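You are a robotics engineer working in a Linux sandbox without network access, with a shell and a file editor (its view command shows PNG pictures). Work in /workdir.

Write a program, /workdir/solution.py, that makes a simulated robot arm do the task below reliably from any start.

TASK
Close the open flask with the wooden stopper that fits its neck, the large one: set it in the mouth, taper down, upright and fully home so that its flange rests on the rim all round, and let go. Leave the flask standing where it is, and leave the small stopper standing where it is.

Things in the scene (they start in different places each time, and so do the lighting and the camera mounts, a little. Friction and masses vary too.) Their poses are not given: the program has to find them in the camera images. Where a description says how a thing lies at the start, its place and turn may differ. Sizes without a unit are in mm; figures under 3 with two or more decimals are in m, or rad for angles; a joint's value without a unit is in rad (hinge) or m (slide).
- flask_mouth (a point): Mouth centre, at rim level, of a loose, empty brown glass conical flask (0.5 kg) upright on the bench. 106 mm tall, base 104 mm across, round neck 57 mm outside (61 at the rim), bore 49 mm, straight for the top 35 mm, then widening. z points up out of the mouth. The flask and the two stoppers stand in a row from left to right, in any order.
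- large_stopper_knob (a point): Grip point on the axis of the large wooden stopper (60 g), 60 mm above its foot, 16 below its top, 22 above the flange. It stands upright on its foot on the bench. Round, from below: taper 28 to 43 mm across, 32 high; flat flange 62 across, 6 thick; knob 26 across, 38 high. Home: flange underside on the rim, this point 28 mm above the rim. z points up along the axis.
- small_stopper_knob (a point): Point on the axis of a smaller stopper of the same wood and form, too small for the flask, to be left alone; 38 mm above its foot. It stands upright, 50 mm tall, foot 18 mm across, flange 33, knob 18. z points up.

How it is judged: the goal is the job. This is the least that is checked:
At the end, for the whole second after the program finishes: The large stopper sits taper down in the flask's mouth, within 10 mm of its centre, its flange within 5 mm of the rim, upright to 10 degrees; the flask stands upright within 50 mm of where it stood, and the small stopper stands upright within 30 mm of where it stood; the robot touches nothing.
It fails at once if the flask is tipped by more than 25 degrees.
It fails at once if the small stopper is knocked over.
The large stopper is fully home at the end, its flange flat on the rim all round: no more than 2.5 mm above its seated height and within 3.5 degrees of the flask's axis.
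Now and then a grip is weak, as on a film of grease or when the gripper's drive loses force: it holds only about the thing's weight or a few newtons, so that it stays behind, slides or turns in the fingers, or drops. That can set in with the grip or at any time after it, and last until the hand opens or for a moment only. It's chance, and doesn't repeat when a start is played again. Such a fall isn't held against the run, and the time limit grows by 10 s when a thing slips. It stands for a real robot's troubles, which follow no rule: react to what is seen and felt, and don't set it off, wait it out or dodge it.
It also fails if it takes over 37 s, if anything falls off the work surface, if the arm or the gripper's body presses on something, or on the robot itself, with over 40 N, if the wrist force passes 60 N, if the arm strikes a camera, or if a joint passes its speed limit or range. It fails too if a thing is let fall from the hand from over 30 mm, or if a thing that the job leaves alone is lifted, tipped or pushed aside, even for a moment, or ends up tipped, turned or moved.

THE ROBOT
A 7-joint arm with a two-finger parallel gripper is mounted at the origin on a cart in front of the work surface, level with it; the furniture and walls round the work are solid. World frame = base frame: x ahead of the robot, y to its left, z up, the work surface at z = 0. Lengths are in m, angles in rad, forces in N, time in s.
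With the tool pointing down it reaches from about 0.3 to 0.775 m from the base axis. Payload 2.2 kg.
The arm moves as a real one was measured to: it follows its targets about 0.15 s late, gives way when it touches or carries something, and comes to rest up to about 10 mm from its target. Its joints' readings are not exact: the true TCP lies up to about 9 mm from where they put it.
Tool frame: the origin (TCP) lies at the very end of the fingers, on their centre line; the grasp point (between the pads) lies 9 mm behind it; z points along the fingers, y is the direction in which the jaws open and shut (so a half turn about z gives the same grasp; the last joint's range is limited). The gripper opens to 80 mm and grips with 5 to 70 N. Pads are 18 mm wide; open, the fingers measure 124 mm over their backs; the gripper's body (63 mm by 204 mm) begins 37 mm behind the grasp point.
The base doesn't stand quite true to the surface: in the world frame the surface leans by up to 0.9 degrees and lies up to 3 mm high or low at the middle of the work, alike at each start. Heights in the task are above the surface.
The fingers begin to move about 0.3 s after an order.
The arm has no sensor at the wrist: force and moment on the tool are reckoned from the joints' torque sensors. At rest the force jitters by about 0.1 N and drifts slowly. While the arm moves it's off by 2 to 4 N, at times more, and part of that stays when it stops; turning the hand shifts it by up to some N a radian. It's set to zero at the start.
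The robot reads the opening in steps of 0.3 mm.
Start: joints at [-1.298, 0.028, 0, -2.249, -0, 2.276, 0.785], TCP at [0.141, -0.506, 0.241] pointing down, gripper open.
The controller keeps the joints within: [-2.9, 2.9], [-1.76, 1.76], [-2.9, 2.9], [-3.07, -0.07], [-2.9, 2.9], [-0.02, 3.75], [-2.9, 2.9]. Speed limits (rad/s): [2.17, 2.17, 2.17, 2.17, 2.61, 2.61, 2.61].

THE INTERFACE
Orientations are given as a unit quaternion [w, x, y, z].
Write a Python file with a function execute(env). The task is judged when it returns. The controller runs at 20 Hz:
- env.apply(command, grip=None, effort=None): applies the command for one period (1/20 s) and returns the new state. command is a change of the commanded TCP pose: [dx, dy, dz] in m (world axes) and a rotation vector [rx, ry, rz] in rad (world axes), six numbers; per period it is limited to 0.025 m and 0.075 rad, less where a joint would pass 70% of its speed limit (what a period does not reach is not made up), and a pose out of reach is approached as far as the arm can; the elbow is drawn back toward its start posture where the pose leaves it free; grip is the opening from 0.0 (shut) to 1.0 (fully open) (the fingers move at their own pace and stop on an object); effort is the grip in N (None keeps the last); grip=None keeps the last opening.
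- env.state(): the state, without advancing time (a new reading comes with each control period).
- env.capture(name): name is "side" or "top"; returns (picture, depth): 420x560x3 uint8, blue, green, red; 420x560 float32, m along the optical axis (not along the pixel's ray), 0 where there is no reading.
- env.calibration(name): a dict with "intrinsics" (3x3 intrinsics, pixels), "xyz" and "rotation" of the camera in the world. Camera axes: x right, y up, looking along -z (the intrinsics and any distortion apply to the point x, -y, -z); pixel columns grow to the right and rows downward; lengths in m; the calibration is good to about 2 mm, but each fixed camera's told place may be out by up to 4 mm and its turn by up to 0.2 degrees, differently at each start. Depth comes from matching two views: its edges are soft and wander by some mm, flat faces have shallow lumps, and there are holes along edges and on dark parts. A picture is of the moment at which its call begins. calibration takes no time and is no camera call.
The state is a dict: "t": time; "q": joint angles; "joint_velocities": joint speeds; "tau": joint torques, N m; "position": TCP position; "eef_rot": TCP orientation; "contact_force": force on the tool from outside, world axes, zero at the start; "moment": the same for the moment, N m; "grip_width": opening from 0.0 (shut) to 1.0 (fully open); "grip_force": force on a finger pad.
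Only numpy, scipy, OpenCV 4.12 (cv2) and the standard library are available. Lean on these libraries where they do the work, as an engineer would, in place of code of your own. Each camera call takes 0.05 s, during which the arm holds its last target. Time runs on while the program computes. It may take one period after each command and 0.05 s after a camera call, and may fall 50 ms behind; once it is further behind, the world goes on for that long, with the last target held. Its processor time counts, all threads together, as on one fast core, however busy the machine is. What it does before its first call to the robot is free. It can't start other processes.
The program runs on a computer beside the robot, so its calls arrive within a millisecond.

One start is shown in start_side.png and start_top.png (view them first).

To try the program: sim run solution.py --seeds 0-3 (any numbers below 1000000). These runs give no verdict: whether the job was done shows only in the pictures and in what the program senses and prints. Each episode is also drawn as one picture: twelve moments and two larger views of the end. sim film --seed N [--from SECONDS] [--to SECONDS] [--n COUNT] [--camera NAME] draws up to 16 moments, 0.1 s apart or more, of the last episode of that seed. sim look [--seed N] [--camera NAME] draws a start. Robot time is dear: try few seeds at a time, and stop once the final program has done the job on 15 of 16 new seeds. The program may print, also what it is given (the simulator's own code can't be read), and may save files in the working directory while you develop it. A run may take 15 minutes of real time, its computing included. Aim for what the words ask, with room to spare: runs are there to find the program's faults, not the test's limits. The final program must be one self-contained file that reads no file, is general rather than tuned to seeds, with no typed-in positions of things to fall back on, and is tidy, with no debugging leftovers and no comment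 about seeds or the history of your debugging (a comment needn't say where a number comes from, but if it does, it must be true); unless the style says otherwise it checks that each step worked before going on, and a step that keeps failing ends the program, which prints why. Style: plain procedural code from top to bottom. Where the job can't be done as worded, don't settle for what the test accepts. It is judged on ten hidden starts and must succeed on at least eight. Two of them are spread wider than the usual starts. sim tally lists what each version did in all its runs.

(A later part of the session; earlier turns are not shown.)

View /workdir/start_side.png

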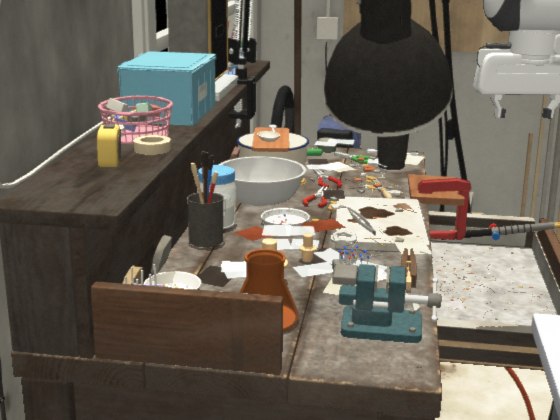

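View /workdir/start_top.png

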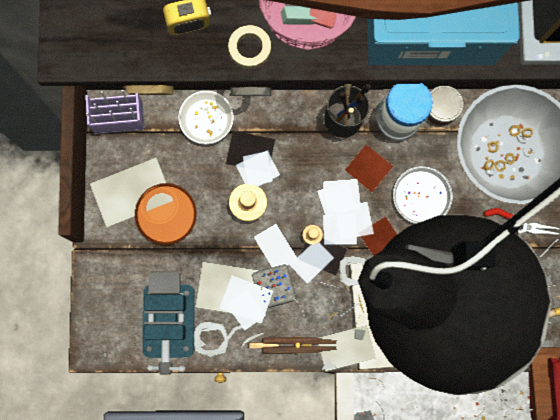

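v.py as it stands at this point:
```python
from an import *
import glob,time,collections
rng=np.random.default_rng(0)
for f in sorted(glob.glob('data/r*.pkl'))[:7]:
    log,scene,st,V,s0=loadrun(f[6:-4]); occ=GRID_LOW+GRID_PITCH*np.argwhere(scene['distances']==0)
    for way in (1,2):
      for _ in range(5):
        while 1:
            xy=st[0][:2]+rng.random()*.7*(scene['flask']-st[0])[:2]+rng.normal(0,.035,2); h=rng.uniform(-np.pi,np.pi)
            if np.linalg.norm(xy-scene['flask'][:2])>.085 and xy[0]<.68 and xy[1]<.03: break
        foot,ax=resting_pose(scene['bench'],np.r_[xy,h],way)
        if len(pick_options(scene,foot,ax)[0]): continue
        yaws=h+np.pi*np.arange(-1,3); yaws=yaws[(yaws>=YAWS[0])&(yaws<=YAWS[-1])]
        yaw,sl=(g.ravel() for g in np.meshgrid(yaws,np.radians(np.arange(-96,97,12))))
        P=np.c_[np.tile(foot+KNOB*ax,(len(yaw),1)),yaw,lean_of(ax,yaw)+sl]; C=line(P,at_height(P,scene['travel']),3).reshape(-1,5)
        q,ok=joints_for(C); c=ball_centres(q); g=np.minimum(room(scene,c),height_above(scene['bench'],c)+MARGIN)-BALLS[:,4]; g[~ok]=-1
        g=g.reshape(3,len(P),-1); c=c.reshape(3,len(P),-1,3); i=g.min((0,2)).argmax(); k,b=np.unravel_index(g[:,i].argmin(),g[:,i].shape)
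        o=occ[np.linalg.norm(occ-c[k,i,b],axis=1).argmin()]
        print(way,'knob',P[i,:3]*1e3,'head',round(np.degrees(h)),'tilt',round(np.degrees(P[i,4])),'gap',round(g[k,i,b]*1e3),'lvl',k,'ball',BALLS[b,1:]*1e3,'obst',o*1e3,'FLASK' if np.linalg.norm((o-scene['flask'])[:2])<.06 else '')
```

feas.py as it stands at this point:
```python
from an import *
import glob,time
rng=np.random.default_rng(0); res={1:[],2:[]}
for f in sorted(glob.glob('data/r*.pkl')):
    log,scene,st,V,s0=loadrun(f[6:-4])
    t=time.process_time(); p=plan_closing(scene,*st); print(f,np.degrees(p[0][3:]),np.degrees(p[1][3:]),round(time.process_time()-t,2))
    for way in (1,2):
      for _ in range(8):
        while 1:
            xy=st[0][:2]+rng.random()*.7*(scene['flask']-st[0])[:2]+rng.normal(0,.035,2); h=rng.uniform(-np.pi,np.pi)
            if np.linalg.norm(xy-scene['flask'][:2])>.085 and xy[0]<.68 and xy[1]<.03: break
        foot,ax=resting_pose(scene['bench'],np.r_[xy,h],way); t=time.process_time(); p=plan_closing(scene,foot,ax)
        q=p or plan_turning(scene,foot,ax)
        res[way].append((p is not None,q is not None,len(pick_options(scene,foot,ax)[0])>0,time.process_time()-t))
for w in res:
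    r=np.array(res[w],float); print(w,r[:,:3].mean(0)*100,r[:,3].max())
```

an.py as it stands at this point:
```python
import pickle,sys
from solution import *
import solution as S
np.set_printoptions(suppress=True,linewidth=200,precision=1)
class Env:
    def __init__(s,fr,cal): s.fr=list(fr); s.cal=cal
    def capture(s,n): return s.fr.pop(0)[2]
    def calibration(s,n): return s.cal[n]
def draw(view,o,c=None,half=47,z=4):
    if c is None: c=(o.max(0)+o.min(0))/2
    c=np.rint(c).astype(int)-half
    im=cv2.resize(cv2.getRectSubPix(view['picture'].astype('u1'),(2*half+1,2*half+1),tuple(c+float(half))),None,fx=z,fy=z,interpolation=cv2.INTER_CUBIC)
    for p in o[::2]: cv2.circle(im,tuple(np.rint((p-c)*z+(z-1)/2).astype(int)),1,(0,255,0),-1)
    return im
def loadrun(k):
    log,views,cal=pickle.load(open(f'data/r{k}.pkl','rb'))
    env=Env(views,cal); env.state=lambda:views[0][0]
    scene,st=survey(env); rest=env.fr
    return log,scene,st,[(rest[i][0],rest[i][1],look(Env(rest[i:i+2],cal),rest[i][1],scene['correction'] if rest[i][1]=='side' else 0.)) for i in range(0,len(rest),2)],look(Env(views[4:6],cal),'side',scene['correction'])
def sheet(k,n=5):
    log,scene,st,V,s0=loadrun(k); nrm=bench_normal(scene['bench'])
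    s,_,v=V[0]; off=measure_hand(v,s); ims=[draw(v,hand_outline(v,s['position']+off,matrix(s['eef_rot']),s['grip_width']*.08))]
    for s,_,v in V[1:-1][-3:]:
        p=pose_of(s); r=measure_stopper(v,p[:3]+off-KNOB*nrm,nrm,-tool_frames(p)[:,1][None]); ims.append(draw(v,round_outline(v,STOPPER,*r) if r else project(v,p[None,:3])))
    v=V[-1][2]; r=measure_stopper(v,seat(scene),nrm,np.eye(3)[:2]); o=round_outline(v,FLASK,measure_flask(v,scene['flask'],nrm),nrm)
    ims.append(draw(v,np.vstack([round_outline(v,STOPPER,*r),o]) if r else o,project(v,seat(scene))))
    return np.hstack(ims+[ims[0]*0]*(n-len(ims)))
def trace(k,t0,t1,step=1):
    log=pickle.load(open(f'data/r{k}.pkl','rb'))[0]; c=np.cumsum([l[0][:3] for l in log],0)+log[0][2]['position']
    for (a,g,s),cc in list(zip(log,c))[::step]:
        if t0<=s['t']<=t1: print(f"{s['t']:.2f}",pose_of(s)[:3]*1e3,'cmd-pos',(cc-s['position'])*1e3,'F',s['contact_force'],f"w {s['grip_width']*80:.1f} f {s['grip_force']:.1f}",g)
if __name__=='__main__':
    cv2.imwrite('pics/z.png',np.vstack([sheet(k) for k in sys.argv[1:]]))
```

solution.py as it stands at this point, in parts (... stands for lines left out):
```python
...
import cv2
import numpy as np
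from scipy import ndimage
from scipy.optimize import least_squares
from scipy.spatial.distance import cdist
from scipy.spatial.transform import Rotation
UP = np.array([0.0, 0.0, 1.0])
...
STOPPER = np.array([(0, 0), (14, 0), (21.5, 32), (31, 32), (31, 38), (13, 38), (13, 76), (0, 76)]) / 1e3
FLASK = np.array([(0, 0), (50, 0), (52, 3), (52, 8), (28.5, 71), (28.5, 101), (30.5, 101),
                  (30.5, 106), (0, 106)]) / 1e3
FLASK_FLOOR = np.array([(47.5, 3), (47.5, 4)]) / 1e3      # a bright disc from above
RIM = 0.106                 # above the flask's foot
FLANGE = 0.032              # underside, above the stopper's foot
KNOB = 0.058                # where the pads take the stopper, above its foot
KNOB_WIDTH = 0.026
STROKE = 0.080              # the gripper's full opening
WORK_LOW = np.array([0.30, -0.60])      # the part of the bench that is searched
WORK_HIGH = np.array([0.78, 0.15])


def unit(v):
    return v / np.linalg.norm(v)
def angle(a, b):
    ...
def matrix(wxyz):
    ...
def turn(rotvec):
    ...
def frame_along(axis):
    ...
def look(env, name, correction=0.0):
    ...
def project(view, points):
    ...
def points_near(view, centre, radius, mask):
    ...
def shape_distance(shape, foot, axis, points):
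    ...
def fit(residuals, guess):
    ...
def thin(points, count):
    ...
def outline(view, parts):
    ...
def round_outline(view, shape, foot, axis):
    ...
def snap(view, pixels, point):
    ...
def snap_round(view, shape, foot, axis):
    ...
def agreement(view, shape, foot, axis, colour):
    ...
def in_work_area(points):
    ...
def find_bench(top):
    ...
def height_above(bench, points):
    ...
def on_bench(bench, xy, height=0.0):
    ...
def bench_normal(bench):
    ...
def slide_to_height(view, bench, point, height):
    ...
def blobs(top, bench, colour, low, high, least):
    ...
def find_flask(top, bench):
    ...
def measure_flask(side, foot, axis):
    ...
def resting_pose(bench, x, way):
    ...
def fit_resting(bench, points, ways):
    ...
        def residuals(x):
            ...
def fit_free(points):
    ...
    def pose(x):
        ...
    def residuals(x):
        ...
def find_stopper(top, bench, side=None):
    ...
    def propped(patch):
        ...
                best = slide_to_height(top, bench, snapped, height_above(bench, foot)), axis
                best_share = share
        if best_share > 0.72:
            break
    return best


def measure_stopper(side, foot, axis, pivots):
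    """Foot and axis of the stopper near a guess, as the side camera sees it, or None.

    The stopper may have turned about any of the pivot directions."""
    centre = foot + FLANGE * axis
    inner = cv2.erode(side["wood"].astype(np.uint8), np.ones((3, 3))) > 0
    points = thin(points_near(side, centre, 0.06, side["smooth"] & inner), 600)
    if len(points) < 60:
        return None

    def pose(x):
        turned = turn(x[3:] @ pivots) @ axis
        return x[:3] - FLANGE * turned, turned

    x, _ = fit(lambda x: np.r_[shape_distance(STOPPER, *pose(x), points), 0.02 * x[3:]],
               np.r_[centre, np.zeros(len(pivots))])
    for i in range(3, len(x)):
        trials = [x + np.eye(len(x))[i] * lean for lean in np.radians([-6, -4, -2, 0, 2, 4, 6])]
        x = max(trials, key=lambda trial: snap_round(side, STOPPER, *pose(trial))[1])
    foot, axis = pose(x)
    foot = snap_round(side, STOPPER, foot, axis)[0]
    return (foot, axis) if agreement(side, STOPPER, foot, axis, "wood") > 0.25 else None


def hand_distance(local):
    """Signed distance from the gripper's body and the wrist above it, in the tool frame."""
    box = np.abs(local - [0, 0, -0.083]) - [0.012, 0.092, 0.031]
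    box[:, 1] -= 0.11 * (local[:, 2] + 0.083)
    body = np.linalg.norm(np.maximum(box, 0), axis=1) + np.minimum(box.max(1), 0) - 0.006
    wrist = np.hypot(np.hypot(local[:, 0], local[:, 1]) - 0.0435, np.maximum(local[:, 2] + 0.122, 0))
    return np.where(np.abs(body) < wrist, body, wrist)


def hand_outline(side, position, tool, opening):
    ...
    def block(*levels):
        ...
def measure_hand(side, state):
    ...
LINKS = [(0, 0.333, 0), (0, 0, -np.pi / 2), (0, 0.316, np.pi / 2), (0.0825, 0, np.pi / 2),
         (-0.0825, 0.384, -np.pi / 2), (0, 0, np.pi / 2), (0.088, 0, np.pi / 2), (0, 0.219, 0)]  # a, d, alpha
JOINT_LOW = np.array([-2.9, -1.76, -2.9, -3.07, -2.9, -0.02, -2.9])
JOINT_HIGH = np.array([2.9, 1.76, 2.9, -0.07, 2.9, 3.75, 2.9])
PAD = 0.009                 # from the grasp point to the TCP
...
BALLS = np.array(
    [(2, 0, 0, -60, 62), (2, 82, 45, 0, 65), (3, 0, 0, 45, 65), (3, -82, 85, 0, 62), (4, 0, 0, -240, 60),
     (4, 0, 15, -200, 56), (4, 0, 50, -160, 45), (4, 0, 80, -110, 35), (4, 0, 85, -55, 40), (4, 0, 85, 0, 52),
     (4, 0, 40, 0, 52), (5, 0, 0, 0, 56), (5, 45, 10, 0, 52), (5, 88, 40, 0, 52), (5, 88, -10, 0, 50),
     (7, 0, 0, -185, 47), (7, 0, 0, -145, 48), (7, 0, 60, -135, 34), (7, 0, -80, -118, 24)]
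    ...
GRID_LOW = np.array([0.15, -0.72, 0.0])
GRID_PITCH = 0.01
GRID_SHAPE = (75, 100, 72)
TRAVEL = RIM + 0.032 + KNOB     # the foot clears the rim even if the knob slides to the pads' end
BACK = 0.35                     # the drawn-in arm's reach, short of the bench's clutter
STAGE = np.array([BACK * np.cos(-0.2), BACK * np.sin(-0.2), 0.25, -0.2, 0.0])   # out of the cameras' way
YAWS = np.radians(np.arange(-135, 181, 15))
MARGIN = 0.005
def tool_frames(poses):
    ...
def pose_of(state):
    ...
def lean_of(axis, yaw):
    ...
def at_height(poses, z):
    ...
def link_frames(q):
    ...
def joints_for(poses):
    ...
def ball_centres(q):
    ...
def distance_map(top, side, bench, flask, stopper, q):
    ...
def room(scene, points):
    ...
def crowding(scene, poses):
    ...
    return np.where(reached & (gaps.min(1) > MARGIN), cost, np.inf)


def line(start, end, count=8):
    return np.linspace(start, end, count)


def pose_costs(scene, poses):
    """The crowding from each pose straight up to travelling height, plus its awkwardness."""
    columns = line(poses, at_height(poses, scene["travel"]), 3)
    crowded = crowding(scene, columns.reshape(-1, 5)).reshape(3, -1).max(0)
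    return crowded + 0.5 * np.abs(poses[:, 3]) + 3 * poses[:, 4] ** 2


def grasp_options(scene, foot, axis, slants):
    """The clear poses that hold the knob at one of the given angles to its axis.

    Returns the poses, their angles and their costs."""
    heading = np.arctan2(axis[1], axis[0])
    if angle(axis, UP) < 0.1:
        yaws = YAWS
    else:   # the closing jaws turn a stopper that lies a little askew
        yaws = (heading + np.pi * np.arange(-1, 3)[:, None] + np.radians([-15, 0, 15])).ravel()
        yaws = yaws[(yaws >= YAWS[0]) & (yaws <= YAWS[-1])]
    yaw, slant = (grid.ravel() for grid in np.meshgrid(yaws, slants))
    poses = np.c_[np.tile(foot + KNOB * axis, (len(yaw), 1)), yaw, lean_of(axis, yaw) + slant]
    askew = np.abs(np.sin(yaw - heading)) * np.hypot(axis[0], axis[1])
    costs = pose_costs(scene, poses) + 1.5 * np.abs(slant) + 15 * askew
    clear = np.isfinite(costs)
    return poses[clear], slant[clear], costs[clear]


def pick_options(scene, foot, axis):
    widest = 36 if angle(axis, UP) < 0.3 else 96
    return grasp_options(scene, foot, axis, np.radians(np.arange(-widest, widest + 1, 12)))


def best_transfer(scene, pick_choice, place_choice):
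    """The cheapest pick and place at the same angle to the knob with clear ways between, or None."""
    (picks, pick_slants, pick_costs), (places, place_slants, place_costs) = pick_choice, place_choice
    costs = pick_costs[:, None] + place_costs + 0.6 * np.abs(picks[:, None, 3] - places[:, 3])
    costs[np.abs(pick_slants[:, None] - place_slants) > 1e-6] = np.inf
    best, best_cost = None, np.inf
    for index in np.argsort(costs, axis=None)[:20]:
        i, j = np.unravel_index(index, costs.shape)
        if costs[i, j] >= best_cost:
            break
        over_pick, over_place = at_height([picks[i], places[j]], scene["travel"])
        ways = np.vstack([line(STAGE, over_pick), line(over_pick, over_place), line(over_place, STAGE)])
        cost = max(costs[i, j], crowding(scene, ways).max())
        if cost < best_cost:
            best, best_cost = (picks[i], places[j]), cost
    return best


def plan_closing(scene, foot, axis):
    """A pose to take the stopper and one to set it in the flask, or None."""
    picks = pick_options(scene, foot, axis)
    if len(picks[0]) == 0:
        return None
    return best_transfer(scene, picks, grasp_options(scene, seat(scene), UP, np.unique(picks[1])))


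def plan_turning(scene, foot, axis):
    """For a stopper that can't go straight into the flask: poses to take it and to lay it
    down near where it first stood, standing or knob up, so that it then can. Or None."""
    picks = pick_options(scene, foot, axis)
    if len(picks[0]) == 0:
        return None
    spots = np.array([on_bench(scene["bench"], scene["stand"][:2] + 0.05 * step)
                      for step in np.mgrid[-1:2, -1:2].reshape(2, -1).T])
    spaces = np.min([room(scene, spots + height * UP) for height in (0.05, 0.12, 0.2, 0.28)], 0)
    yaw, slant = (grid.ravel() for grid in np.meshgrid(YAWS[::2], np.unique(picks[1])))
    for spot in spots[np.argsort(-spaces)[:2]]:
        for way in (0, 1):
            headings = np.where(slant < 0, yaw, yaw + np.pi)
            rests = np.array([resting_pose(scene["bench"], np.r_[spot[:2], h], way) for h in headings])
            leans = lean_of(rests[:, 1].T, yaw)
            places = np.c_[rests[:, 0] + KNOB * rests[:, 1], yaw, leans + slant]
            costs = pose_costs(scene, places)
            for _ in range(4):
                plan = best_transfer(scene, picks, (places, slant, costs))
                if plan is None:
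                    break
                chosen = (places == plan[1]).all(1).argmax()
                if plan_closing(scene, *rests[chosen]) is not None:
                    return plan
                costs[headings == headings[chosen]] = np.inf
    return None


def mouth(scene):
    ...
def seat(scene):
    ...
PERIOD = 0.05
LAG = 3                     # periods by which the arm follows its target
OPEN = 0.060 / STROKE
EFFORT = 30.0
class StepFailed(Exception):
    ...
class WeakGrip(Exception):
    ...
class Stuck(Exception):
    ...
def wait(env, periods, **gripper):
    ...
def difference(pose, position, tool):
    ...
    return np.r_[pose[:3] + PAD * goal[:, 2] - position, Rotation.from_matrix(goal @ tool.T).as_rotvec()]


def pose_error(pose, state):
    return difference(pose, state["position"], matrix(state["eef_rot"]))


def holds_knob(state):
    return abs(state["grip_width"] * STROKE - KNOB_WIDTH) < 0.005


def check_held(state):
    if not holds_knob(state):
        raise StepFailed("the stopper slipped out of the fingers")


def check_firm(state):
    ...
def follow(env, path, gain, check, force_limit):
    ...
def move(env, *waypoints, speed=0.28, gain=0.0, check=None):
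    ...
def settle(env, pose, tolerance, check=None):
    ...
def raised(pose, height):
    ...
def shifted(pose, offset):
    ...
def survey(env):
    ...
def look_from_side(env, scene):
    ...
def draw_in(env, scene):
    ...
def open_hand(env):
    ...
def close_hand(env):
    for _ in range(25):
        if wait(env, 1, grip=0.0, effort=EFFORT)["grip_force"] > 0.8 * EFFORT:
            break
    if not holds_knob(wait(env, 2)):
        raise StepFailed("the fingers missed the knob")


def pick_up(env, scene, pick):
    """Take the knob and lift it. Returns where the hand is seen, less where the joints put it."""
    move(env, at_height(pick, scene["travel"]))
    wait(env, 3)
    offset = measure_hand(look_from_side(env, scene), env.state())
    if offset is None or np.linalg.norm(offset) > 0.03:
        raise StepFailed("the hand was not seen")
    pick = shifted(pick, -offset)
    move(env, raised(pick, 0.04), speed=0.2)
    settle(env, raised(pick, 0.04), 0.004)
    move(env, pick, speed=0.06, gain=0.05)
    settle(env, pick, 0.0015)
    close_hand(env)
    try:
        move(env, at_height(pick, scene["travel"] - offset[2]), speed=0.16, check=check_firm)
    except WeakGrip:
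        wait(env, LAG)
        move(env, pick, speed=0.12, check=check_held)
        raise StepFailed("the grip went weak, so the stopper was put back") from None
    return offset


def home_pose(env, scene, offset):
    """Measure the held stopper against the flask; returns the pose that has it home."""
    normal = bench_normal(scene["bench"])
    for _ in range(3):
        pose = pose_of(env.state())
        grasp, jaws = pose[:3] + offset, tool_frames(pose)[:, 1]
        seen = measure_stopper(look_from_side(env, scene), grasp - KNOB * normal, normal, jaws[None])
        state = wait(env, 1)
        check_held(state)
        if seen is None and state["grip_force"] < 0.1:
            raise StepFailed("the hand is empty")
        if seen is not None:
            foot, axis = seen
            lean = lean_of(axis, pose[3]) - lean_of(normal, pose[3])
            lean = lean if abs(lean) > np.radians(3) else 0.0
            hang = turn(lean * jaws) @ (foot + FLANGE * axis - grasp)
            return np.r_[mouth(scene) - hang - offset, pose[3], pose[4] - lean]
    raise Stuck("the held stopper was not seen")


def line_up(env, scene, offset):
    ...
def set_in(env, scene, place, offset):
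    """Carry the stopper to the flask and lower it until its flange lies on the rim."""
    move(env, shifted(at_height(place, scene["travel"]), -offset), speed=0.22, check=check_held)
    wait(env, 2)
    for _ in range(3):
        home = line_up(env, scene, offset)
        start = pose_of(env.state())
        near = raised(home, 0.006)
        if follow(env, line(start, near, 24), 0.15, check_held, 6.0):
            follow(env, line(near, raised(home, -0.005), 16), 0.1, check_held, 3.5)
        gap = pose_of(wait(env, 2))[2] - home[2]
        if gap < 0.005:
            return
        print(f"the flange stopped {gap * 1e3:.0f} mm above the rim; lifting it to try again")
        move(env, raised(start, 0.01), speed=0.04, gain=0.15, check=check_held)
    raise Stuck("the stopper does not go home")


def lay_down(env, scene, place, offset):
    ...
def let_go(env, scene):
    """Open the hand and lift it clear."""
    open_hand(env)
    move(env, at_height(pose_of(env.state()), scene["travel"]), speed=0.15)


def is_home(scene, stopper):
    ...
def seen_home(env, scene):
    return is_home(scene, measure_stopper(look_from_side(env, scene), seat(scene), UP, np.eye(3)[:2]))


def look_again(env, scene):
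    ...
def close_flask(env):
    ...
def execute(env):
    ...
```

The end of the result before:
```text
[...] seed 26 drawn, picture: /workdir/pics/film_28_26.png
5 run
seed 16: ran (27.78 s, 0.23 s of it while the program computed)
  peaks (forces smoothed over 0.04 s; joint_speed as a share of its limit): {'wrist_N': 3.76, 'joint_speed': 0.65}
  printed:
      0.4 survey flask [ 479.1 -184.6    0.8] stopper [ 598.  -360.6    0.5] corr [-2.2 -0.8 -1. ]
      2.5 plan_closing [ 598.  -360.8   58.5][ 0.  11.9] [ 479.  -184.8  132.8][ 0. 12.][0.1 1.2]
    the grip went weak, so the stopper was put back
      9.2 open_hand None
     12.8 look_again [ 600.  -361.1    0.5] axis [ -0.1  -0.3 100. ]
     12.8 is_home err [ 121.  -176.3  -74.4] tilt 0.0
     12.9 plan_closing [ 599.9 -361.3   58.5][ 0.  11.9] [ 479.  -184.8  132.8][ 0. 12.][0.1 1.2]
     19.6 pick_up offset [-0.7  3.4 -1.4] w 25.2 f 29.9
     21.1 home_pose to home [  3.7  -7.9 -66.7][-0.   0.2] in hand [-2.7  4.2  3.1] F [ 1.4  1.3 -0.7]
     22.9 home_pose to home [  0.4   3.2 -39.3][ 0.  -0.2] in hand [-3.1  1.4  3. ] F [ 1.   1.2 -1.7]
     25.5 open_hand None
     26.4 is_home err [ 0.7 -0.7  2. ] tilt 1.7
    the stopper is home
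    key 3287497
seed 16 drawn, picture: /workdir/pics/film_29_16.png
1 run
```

```bash
cd /workdir; cat > v.py <<'E'
from an import *
rows=[]
for k in (3571425,3528729,3524730):
    log,scene,st,V,s0=loadrun(k); ims=[]
    tops=[x for x in V if x[1]=='top']; v=tops[-1][2]; r=find_stopper(v,scene['bench'],s0); ims.append(draw(v,round_outline(v,STOPPER,*r))); print(agreement(v,STOPPER,*r,'wood'))
    i=max(i for i,x in enumerate(V) if x[1]=='top')
    for s,_,v in (V[i+1:]+[V[-1]]*3)[:4]:
        c=project(v,pose_of(s)[:3]); ims.append(draw(v,c[None],c+[0,10]))
    rows.append(np.hstack(ims))
cv2.imwrite('pics/z.png',np.vstack(rows))
trace(3571425,16,19.5,3); print(); trace(3528729,17,20.5,3);print(); trace(3524730,15.5,18.5,3)
E
python3 v.py
```

View /workdir/pics/z.png

View /workdir/pics/film_28_21.png

```text
0.789568345323741
0.9208185053380783
0.9279778393351801
16.10 [ 372.7 -174.7   41.7] cmd-pos [ 5.4  0.1 -4.1] F [0.  0.  0.1] w 59.9 f 0.0 None
16.25 [ 374.2 -175.    41.8] cmd-pos [ 4.8 -0.5 -4.2] F [0.2 0.2 0.3] w 59.9 f 0.0 None
16.40 [ 375.9 -175.7   42.1] cmd-pos [ 3.4 -0.9 -4.9] F [-0.5  1.   0.1] w 59.9 f 0.0 None
16.55 [ 376.8 -176.1   40.9] cmd-pos [ 1.8 -1.1 -4.1] F [-1.2 -0.3  0.4] w 59.9 f 0.0 None
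16.70 [ 377.  -176.2   38.7] cmd-pos [ 0.6 -1.5 -1.2] F [-0.6 -0.8  1.3] w 59.9 f 0.0 None
16.85 [ 377.  -176.2   37.4] cmd-pos [-0.4 -1.9  2. ] F [-1.6  0.5  1.4] w 59.9 f 0.0 None
17.00 [ 376.6 -176.2   38.7] cmd-pos [-1.  -2.3  2.7] F [-1.2 -0.9 -0.8] w 59.9 f 0.0 None
17.15 [ 376.  -176.8   40.4] cmd-pos [-1.1 -2.1  2.1] F [-0.5 -0.7  0.7] w 59.9 f 0.0 None
17.30 [ 375.4 -177.2   41.1] cmd-pos [-0.7 -1.6  1.6] F [-0.1 -0.3  0. ] w 59.9 f 0.0 0.0
17.45 [ 375.2 -177.4   41.2] cmd-pos [-0.5 -1.4  1.5] F [ 0.1  0.1 -0.1] w 59.9 f 0.0 0.0
17.60 [ 375.2 -177.4   41.2] cmd-pos [-0.4 -1.4  1.5] F [-0.1  0.3  0.1] w 57.8 f 0.0 0.0
17.75 [ 375.1 -177.4   41.2] cmd-pos [-0.4 -1.4  1.6] F [-0.1  0.1 -0.1] w 44.4 f 0.0 0.0
17.90 [ 375.1 -177.5   41.2] cmd-pos [-0.4 -1.4  1.5] F [ 0.   0.2 -0. ] w 29.5 f 2.3 0.0
18.05 [ 375.1 -177.4   41.2] cmd-pos [-0.4 -1.4  1.5] F [-0.1  0.7  0. ] w 28.0 f 26.1 None
18.20 [ 375.1 -177.5   41.3] cmd-pos [-0.4 -1.3  8.5] F [-0.2  0.4 -0.3] w 28.0 f 26.1 None
18.35 [ 375.6 -177.6   44.5] cmd-pos [-0.8 -1.1 25.3] F [-0.7 -0.9 -1.2] w 28.0 f 26.1 None
18.50 [ 377.3 -178.2   60.3] cmd-pos [-2.5 -0.4 38.6] F [-0.4 -0.3 -2.3] w 28.0 f 26.2 None
18.65 [ 381.3 -179.8   92.1] cmd-pos [-6.4  1.2 40. ] F [-0.2 -0.4 -1.4] w 28.0 f 26.2 None
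18.80 [ 383.9 -180.6  129.3] cmd-pos [-8.9  2.2 34.1] F [ 0.2 -0.6 -0.6] w 28.0 f 26.2 None
18.95 [ 383.4 -180.2  162. ] cmd-pos [-8.5  1.8 25. ] F [ 0.2 -0.  -0.8] w 28.0 f 26.2 None
19.10 [ 382.4 -179.5  185.6] cmd-pos [-7.4  1.3 13.1] F [-0.2 -0.7 -1.6] w 28.0 f 26.2 None
19.25 [ 381.5 -179.   196.4] cmd-pos [-6.6  0.8  3.1] F [-1.5 -0.3 -1.6] w 28.0 f 26.2 None
19.40 [ 380.1 -178.4  196.5] cmd-pos [-2.4 -0.2  2.9] F [-0.7 -0.3 -0.4] w 28.0 f 26.2 None

17.09 [ 683.1 -121.5   79.5] cmd-pos [ 8.6 -0.9  3.8] F [ 0.7  0.8 -0.4] w 59.9 f 0.0 None
17.24 [ 686.6 -122.3   83. ] cmd-pos [ 5.6 -1.   1.8] F [-0.6  0.8 -0.9] w 59.9 f 0.0 None
17.39 [ 687.6 -122.9   83.9] cmd-pos [ 4.4 -0.4 -2.5] F [-0.5  0.6 -0.8] w 59.9 f 0.0 None
17.54 [ 687.2 -123.5   83.2] cmd-pos [  4.3   0.1 -10.9] F [-0.  2. -0.] w 59.9 f 0.0 None
17.69 [ 685.4 -123.4   75.5] cmd-pos [  5.7  -0.1 -15.3] F [1.4 1.1 1.5] w 59.9 f 0.0 None
17.84 [ 683.8 -123.4   61.7] cmd-pos [  7.1  -0.2 -12.3] F [0.8 2.1 1.1] w 59.9 f 0.0 None
17.99 [ 682.8 -123.2   49.4] cmd-pos [ 8.3 -0.4 -5.7] F [0.5 0.8 0.3] w 59.9 f 0.0 None
18.14 [ 682.6 -123.1   43.9] cmd-pos [ 8.8 -0.5 -0.6] F [0.7 1.  0.5] w 59.9 f 0.0 None
18.29 [ 683.7 -123.2   44.5] cmd-pos [ 8.7 -0.4 -1.5] F [1.2 1.4 0. ] w 59.9 f 0.0 None
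18.44 [ 684.7 -123.2   45.4] cmd-pos [ 8.2 -0.3 -3.3] F [ 0.8  1.2 -0.1] w 59.9 f 0.0 None
18.59 [ 685.1 -123.    45.1] cmd-pos [ 8.  -0.5 -4.3] F [1.5 1.4 0.1] w 59.9 f 0.0 None
18.74 [ 685.4 -123.    43.6] cmd-pos [ 7.7 -0.6 -3.7] F [1.4 0.5 0.3] w 59.9 f 0.0 None
18.89 [ 685.8 -123.2   42.5] cmd-pos [ 7.3 -0.3 -2.5] F [1.3 0.1 1.1] w 59.9 f 0.0 0.0
19.04 [ 686.1 -123.4   42.4] cmd-pos [ 7.  -0.1 -2.5] F [0.7 0.8 0.4] w 59.9 f 0.0 0.0
19.19 [ 686.3 -123.4   42.5] cmd-pos [ 6.8 -0.2 -2.6] F [0.9 1.2 0.8] w 49.3 f 0.0 0.0
19.34 [ 686.3 -123.3   42.5] cmd-pos [ 6.8 -0.2 -2.6] F [0.7 0.5 1.1] w 34.4 f 0.0 0.0
19.49 [ 686.3 -123.4   42.5] cmd-pos [ 6.8 -0.2 -2.5] F [0.5 1.  1. ] w 25.2 f 29.9 None
19.64 [ 686.3 -123.4   42.5] cmd-pos [ 6.8 -0.1  0.7] F [0.6 0.8 1. ] w 25.2 f 29.9 None
19.79 [ 687.7 -123.5   43.8] cmd-pos [ 5.2  0.  15.3] F [-0.5  0.6 -0.8] w 25.2 f 29.9 None
19.94 [ 691.6 -124.4   51.3] cmd-pos [ 1.1  1.  34.5] F [-6.4  1.7 -7.4] w 25.2 f 30.0 None
20.09 [ 692.8 -125.9   69. ] cmd-pos [-0.3  2.5 49.4] F [ 0.5  1.6 -3. ] w 25.2 f 30.0 None
20.24 [ 702.2 -126.8  115.1] cmd-pos [-10.1   3.6  35.9] F [-0.3  0.6 -0.7] w 25.2 f 30.0 None
20.39 [ 701.8 -126.2  154.3] cmd-pos [-10.    3.   23.3] F [ 1.   1.4 -1.2] w 25.2 f 30.0 None

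15.63 [ 673.4 -342.6   75.5] cmd-pos [  6.2  -3.7 -14.1] F [ 1.4 -0.1  2.2] w 59.9 f 0.0 None
15.78 [ 671.4 -341.6   61.5] cmd-pos [  8.3  -4.7 -10.9] F [1.  0.9 0.8] w 59.9 f 0.0 None
15.93 [ 670.6 -341.2   49.9] cmd-pos [ 9.6 -5.3 -5. ] F [ 1.1  1.2 -0. ] w 59.9 f 0.1 None
16.08 [ 671.9 -341.7   45. ] cmd-pos [ 8.7 -4.9 -0.5] F [1.7 0.8 1. ] w 59.9 f 0.0 None
16.23 [ 673.3 -342.5   45.4] cmd-pos [ 7.9 -4.2 -1.2] F [1.3 0.8 0.6] w 59.9 f 0.0 None
16.38 [ 674.  -342.9   46.3] cmd-pos [ 7.4 -3.5 -3.1] F [ 0.6  0.7 -0.6] w 59.9 f 0.0 None
16.53 [ 673.9 -343.    45.3] cmd-pos [ 7.4 -3.  -3.3] F [0.2 0.8 0.7] w 59.9 f 0.0 None
16.68 [ 673.9 -343.    43.8] cmd-pos [ 7.5 -2.8 -2.2] F [0.6 0.3 1. ] w 59.9 f 0.0 0.0
16.83 [ 674.1 -343.    43.4] cmd-pos [ 7.3 -2.7 -1.7] F [0.5 0.7 1.6] w 59.9 f 0.0 0.0
16.98 [ 674.3 -343.2   43.6] cmd-pos [ 7.1 -2.6 -1.9] F [0.4 1.3 1.2] w 57.8 f 0.0 0.0
17.13 [ 674.3 -343.2   43.6] cmd-pos [ 7.1 -2.6 -1.9] F [0.4 1.4 1.2] w 44.4 f 0.0 0.0
17.28 [ 674.3 -343.2   43.6] cmd-pos [ 7.1 -2.6 -1.9] F [0.6 1.6 1. ] w 29.5 f 2.1 0.0
17.43 [ 674.3 -343.2   43.6] cmd-pos [ 7.1 -2.5 -1.9] F [0.5 1.2 0.5] w 28.0 f 26.2 None
17.58 [ 674.3 -343.3   43.6] cmd-pos [ 7.1 -2.4  5.1] F [ 0.3  1.7 -0.3] w 28.0 f 26.2 None
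17.73 [ 675.9 -344.    45.9] cmd-pos [ 5.4 -1.6 23. ] F [-4.4  3.3 -2.2] w 28.0 f 26.2 None
17.88 [ 677.  -345.    54.6] cmd-pos [ 4.2 -0.4 43.8] F [-11.6   5.2  -5.7] w 26.5 f 27.7 None
18.03 [ 676.8 -346.2   80.8] cmd-pos [ 4.4  1.  51. ] F [-12.5   5.4  -5.8] w 25.8 f 28.7 None
18.18 [ 684.3 -349.4  127.3] cmd-pos [-3.4  4.4 35.9] F [ 1.8 -0.4 -0.4] w 25.8 f 28.7 None
18.33 [ 676.  -349.9  152. ] cmd-pos [ 5.1  5.  35. ] F [-13.8  -0.8  -7.2] w 25.8 f 28.7 None
18.48 [ 675.2 -351.1  177.5] cmd-pos [ 5.8  6.3 21.2] F [-2.6 -0.9 -3. ] w 25.8 f 28.7 None
```

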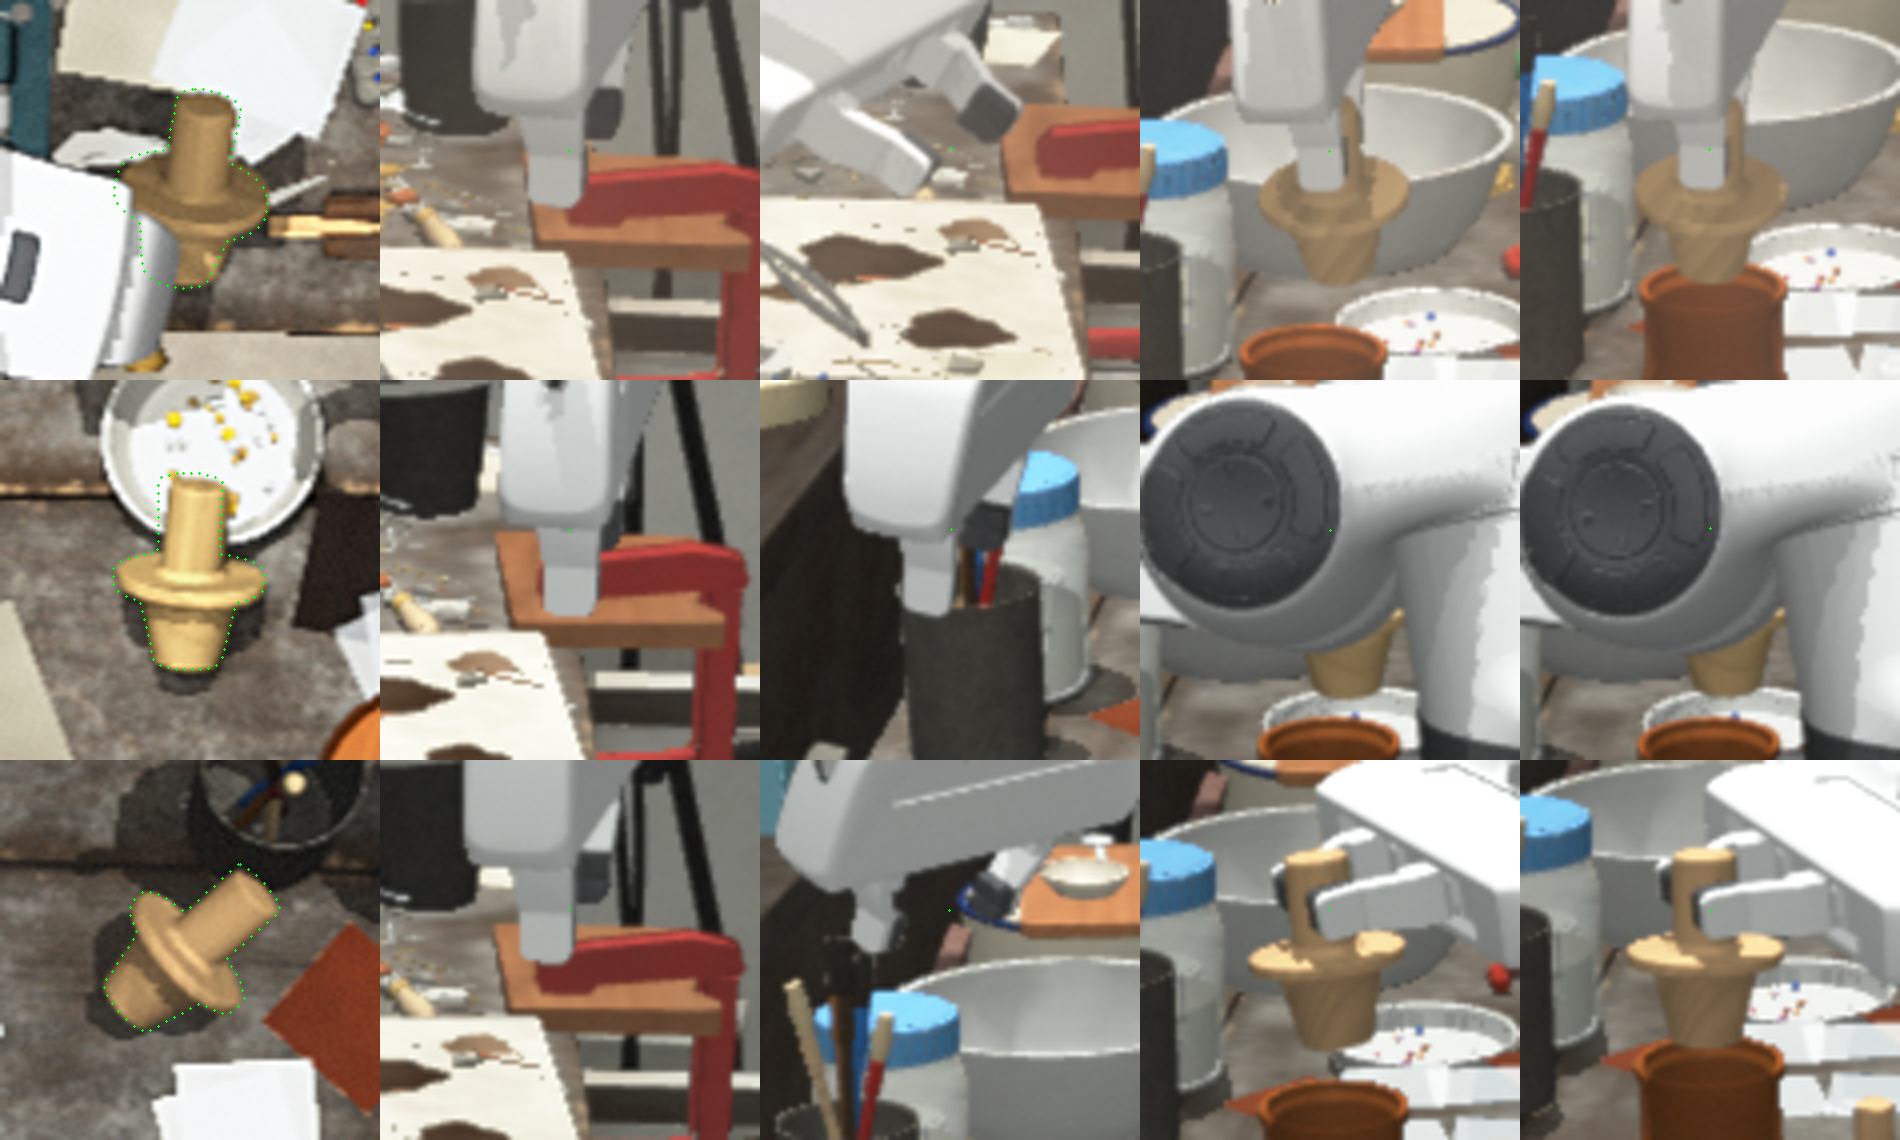

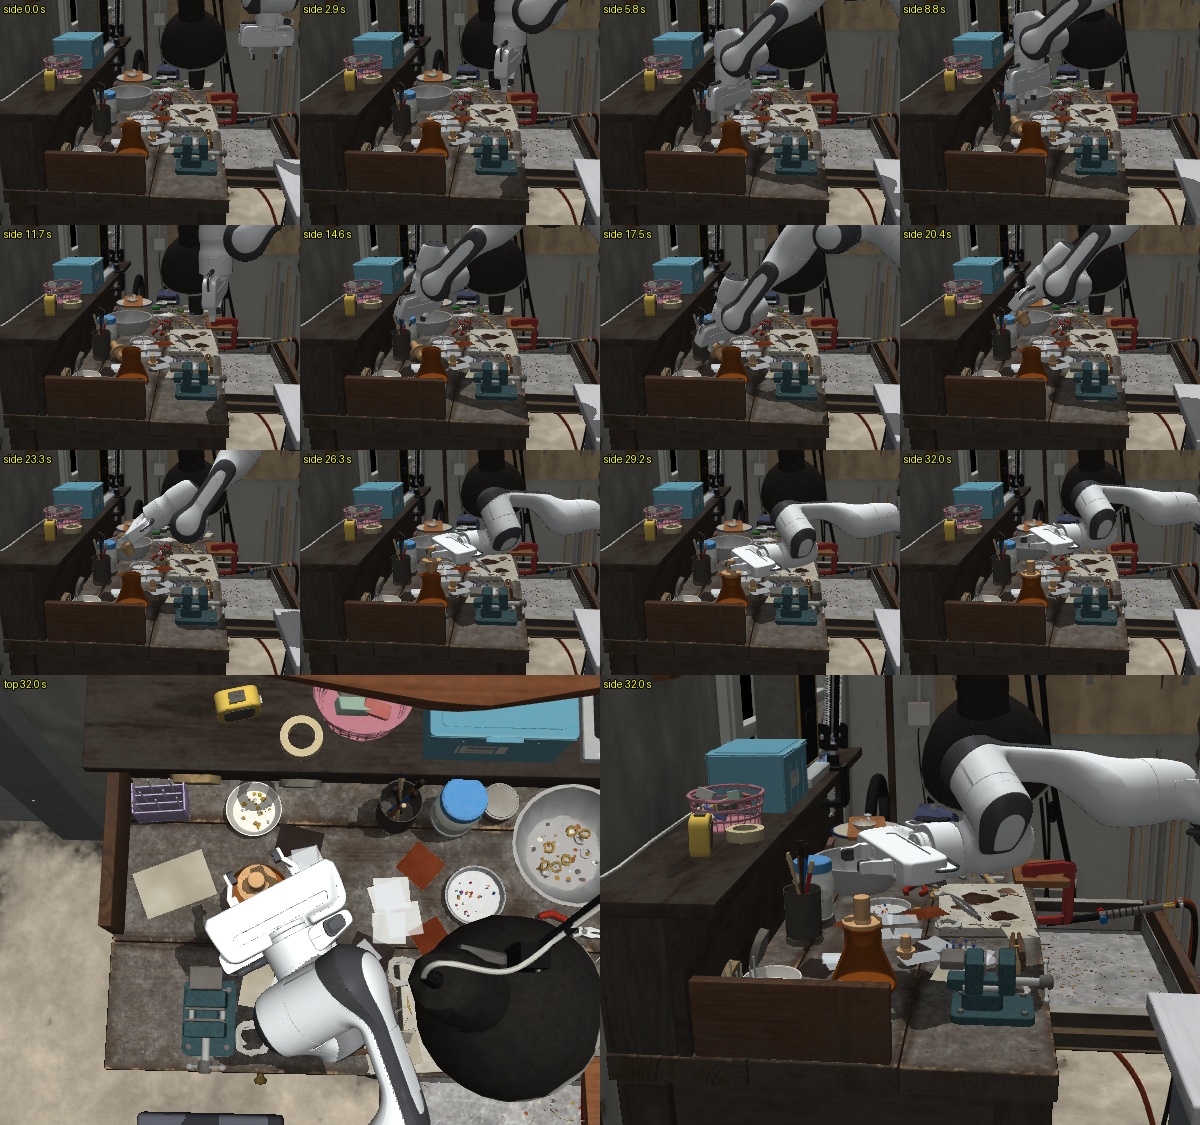

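```bash
cd /workdir; python3 - <<'E'
s=open('solution.py').read()
def rep(a,b):
    global s
    assert s.count(a)==1,a
    s=s.replace(a,b)
def between(a,b,new):
    global s
    i=s.index(a); j=s.index(b,i); s=s[:i]+new+s[j:]
rep("KNOB_WIDTH = 0.026\n","TAPER = 0.012               # where they take it to turn it, if the knob is out of reach\nKNOB_WIDTH = 0.026\n")
between('def measure_stopper(','def hand_distance(','''def measure_stopper(view, foot, axis, pivots):
    """Foot and axis of the stopper near a guess, or None, and the share of it that is seen.

    The stopper may have turned about any of the pivot directions."""
    centre = foot + FLANGE * axis
    inner = cv2.erode(view["wood"].astype(np.uint8), np.ones((3, 3))) > 0
    points = thin(points_near(view, centre, 0.06, view["smooth"] & inner), 600)
    if len(points) < 60:
        return None, 0.0

    def pose(x):
        turned = turn(x[3:] @ pivots) @ axis
        return x[:3] - FLANGE * turned, turned

    x, _ = fit(lambda x: np.r_[shape_distance(STOPPER, *pose(x), points), 0.02 * x[3:]],
               np.r_[centre, np.zeros(len(pivots))])
    for i in range(3, len(x)):
        trials = [x + np.eye(len(x))[i] * lean for lean in np.radians([-6, -4, -2, 0, 2, 4, 6])]
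        x = max(trials, key=lambda trial: snap_round(view, STOPPER, *pose(trial))[1])
    foot, axis = pose(x)
    foot = snap_round(view, STOPPER, foot, axis)[0]
    share = agreement(view, STOPPER, foot, axis, "wood")
    return (foot, axis) if share > 0.25 else None, share


''')
rep("np.eye(3)[:2]))","np.eye(3)[:2])[0])")
between('def pose_costs(','def grasp_options(','''def column_crowding(scene, poses):
    """The worst crowding from each pose straight up to travelling height."""
    columns = line(poses, at_height(poses, scene["travel"]), 5)
    return crowding(scene, columns.reshape(-1, 5)).reshape(5, -1).max(0)


def pose_costs(scene, poses):
    return column_crowding(scene, poses) + 0.5 * np.abs(poses[:, 3]) + 3 * poses[:, 4] ** 2


def grasp_points(feet, axes, slants):
    """Where the pads go: on the knob, or on the taper when the hand comes from the foot's side."""
    return feet + np.where(np.abs(slants) > np.radians(100), TAPER, KNOB)[:, None] * axes


''')
rep('"""The clear poses that hold the knob at one of the given angles to its axis.','"""The clear poses that hold the stopper at one of the given slants to its axis.')
rep("Returns the poses, their angles and","Returns the poses, their slants and")
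rep("at the same angle to the knob with","at the same slant, with")
rep("np.tile(foot + KNOB * axis, (len(yaw), 1))","grasp_points(foot, axis, slant)")
rep("rests[:, 0] + KNOB * rests[:, 1]","grasp_points(rests[:, 0], rests[:, 1], slant)")
rep("15 * askew","30 * askew")
rep("    else:   # the closing jaws turn a stopper that lies a little askew","    else:   # square to the axis, or a little askew where there is no room for that")
rep('''def pick_options(scene, foot, axis):
    widest = 36 if angle(axis, UP) < 0.3 else 96
''','''def pick_options(scene, foot, axis, widest):
''')
rep('''into the flask: poses to take it and to lay it
    down near where it first stood, standing or knob up, so that it then can. Or None."""
    picks = pick_options(scene, foot, axis)''','''into the flask: poses to take it and to lay it
    down near where it first stood, turned so that it then can. Or None."""
    picks = pick_options(scene, foot, axis, 156)''')
rep("    picks = pick_options(scene, foot, axis)\n","    picks = pick_options(scene, foot, axis, 36 if angle(axis, UP) < 0.3 else 96)\n")
rep("for way in (0, 1):","for way in (0, 1, 2):")
rep('''def holds_knob(state):
    return abs(state["grip_width"] * STROKE - KNOB_WIDTH) < 0.005
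''','''def holds_stopper(state):
    return 0.8 * KNOB_WIDTH < state["grip_width"] * STROKE < 0.045
''')
s=s.replace("holds_knob","holds_stopper").replace("missed the knob","missed the stopper").replace("Take the knob and lift it.","Take the stopper and lift it.")
rep('''    pick = shifted(pick, -offset)
    move(env, raised(pick, 0.04), speed=0.2)''','''    speed = upright_speed(scene, pick)
    pick = shifted(pick, -offset)
    move(env, raised(pick, 0.04), speed=speed)''')
rep("speed=0.16, check=check_firm","speed=speed, check=check_firm")
rep("move(env, pick, speed=0.12, check=check_held)","move(env, pick, speed=0.7 * speed, check=check_held)")
rep('''def pick_up(''','''def upright_speed(scene, pose):
    """The arm strays sideways when it rises or sinks fast, so it goes slowly in a tight place."""
    return 0.16 if column_crowding(scene, pose[None])[0] < 2 else 0.08


def pick_up(''')
between("        grasp, jaws = pose[:3] + offset","        state = wait(env, 1)",'''        grasp, jaws = pose[:3] + offset, tool_frames(pose)[:, 1]
        askew = env.state()["grip_width"] * STROKE > KNOB_WIDTH + 0.0005
        pivots = np.array([jaws, np.cross(jaws, UP)] if askew else [jaws])
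        views = [look_from_side(env, scene)]
        if abs(pose[4]) > np.radians(40):       # the wrist may hide it from the side, but not from above
            views.append(look(env, "top"))
        seen, _ = max((measure_stopper(view, grasp - KNOB * normal, normal, pivots) for view in views),
                      key=lambda result: result[1])
''')
rep("        if gap < 0.005:\n","        if gap < 0.010:     # a stopper held askew lands on its flange's edge, and sinks home when let go\n")
rep('''    move(env, at_height(pose_of(env.state()), scene["travel"]), speed=0.15)''','''    move(env, at_height(pose_of(env.state()), scene["travel"]), speed=0.1)''')
open('solution.py','w').write(s)
E
sed -i 's/pick_options(scene,foot,ax)/pick_options(scene,foot,ax,156)/' feas.py; sed -i 's/holds_knob/holds_stopper/' drop.py; sed -i 's/\[:,1\]\[None\]);/[:,1][None])[0];/; s/np.eye(3)\[:2\]);/np.eye(3)[:2])[0];/' an.py; sed -i 's/pose_costs/column_crowding/' harness.py
OMP_NUM_THREADS=1 python3 feas.py | tail -2
cat solution.py harness.py drop.py > devdrop.py; sim run devdrop.py --seeds 22,24,25,27
```

```text
1 [87.5 89.7 90.4] 1.0193567600000009
2 [36.8 80.9 92.6] 2.100980800000002
seed 22: stopped at 37.00 s: out of time (37.0 s, 0.62 s of it while the program computed)
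  peaks (forces smoothed over 0.04 s; joint_speed as a share of its limit): {'wrist_N': 4.09, 'joint_speed': 0.58}
  printed:
      0.4 survey flask [ 600.3 -196.1    7.6] stopper [ 512.3 -261.2    7.1] corr [ 0.4 -3.3  4.9]
      2.5 plan_closing [ 512.2 -261.5   65.1][15.  -0.2] [ 600.1 -196.5  139.6][0. 0.][0.  1.7]
      8.6 pick_up offset [1.2 3.8 3.1] w 25.2 f 30.0
    forced drop at 8.7 [ 516.9 -269.2  187.8]
    the stopper slipped out of the fingers
     10.2 open_hand None
     12.8 look_again [ 518.8 -185.1   51.6] axis [-50.3 -75.1 -42.8]
     12.8 is_home err [-97.3 -12.5 -75.7] tilt 115.0
     12.9 plan_closing None
    the stopper lies awkwardly; turning it first
     13.0 plan_closing None
     13.0 plan_closing None
     13.1 plan_closing None
     13.1 plan_closing None
     13.1 plan_closing None
     13.1 plan_closing [ 518.4 -288.5   26.3][-105.   -19.3] [ 600.1 -196.5  139.6][120.  96.][ 5.1 13.7]
     13.1 plan_turning [ 512.8 -194.1   46.5][41.2 -8.1] [ 507.6 -328.7   46. ][-105.    -7.3]
     22.2 pick_up offset [-0.3  2.5  3. ] w 37.1 f 26.1
     27.9 open_hand None
     32.5 look_again [ 508.8 -334.1   51.2] axis [ -0.3  90.4 -42.8]
     32.5 is_home err [ -91.3 -108.5  -76.2] tilt 115.6
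     32.6 plan_closing [ 508.7 -281.6   26.4][-89.8 -19.3] [ 600.1 -196.5  139.6][120.  96.][14.9 13.7]
seed 24: stopped at 37.00 s: out of time (37.0 s, 0.55 s of it while the program computed)
  peaks (forces smoothed over 0.04 s; joint_speed as a share of its limit): {'wrist_N': 13.57, 'joint_speed': 0.69}
  printed:
      0.4 survey flask [ 569.4 -211.6   -0.7] stopper [608.3 -96.   -0.3] corr [-4.2  5.9 -5.6]
      2.5 plan_closing [608.5 -96.3  57.7][30. -0.] [ 569.6 -211.9  131.3][30.  0.][0.  1.2]
    forced drop at 7.5 [ 616.3 -109.1   54.4]
    the stopper slipped out of the fingers
      9.0 open_hand None
     11.8 look_again [ 636.3 -104.8   11.9] axis [ 85.7 -21.3  46.9]
     11.8 is_home err [ 94.  100.4 -78.4] tilt 61.8
     11.9 plan_closing [ 686.  -117.2   39.1][166.  22.] [ 569.6 -211.9  131.3][105.  84.][4.3 2.6]
     21.9 pick_up offset [-4.2 11.  -4.7] w 25.2 f 30.0
     25.7 home_pose to home [  8.9   7.5 -61.9][ 0.3 14.3] in hand [ -2.7 -12.2  -4.1] F [ 1.4  1.4 -0.2]
     27.8 home_pose to home [ -0.8 -10.4 -39.8][  0.4 -10.6] in hand [-2.7 -2.2 -4.8] F [ 1.2  0.9 -0. ]
     29.9 home_pose to home [ -3.2  -1.9 -44.3][-0.  -0.8] in hand [-0.9 -1.1 -2.3] F [ 0.6  1.5 -2.2]
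     32.5 open_hand None
seed 25: ran (29.84 s, 1.24 s of it while the program computed)
  peaks (forces smoothed over 0.04 s; joint_speed as a share of its limit): {'wrist_N': 4.01, 'joint_speed': 0.58}
  printed:
      0.4 survey flask [ 590.7 -203.5   -3.8] stopper [ 539.6 -323.5   -4. ] corr [-0.2 -3.5 -6.4]
      2.5 plan_closing [ 539.7 -323.7   54. ][15.  0.] [ 590.8 -203.7  128.2][0. 0.][0.9 2. ]
    forced drop at 7.7 [ 549.5 -336.9   64.9]
    the stopper slipped out of the fingers
      9.2 open_hand None
     12.8 look_again [ 570.9 -342.1    8.2] axis [ 85.7 -21.3  46.9]
     12.8 is_home err [   7.5 -145.1  -79. ] tilt 61.9
     12.9 plan_closing [ 620.6 -354.5   35.4][-14.   2.] [ 590.8 -203.7  128.2][ 15. -60.][0.  2.2]
     19.4 pick_up offset [-2.7  6.  -8.4] w 25.5 f 29.3
     22.6 home_pose to home [  3.3  -4.6 -61.3][-0.1  0.4] in hand [-3.1 -0.1 -1. ] F [-1.  -0.5  1.6]
     24.7 home_pose to home [ -1.2   0.9 -37.2][ 0.1 -0.4] in hand [-3.1 -1.8 -3.2] F [ 0.2  0.7 -0.3]
     27.5 open_hand None
     28.5 is_home err [ 3.7 -3.1 -0.5] tilt 0.7
    the stopper is home
    key 3358337
seed 27: stopped at 37.00 s: out of time (37.0 s, 1.03 s of it while the program computed)
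  peaks (forces smoothed over 0.04 s; joint_speed as a share of its limit): {'wrist_N': 8.65, 'joint_speed': 0.64}
  printed:
      0.4 survey flask [ 539.6 -286.5    1.9] stopper [ 619.7 -170.1    2.1] corr [ 9.5 -5.4  4.4]
      2.5 plan_closing [ 619.8 -170.3   60.1][0.  0.1] [ 539.8 -286.6  133.9][0. 0.][0.  0.9]
    forced drop at 8.0 [ 630.7 -177.4  145.7]
    the stopper slipped out of the fingers
      9.5 open_hand None
     12.3 look_again [ 669.5 -211.1   46.1] axis [ 65.7 -62.1 -42.8]
     12.3 is_home err [150.7  55.8 -75.5] tilt 115.2
     12.4 plan_closing None
    the stopper lies awkwardly; turning it first
     12.6 plan_closing [ 592.4 -126.2   21.7][165.  -19.3] [ 539.8 -286.6  133.9][60. 96.][7.3 3.5]
     12.6 plan_turning [ 677.4 -218.5   41. ][-28.4 -27.9] [ 552.3 -115.5   41.4][-15.  -28.7]
     21.2 pick_up offset [ 2.2  1.5 -1. ] w 37.4 f 26.6
     24.4 open_hand None
     28.1 look_again [ 550.  -157.8   46.4] axis [ 89.6 -11.9 -42.8]
     28.1 is_home err [ 38.8 125.1 -75.2] tilt 115.2
     28.2 plan_closing None
    the stopper lies awkwardly; turning it first
     28.4 plan_closing [563.8 -98.   41.8][-75.  -2.] [ 539.8 -286.6  133.9][60. 60.][2.1 0.8]
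     28.4 plan_turning [ 560.7 -159.2   41.3][7.4 8.1] [ 574.3 -137.2   20.3][105. -46.]
     36.0 pick_up offset [3.7 3.  0.3] w 35.9 f 26.7
seed 22 drawn, picture: /workdir/pics/film_33_22.png
seed 24 drawn, picture: /workdir/pics/film_33_24.png
seed 25 drawn, picture: /workdir/pics/film_33_25.png
seed 27 drawn, picture: /workdir/pics/film_33_27.png
4 run
```

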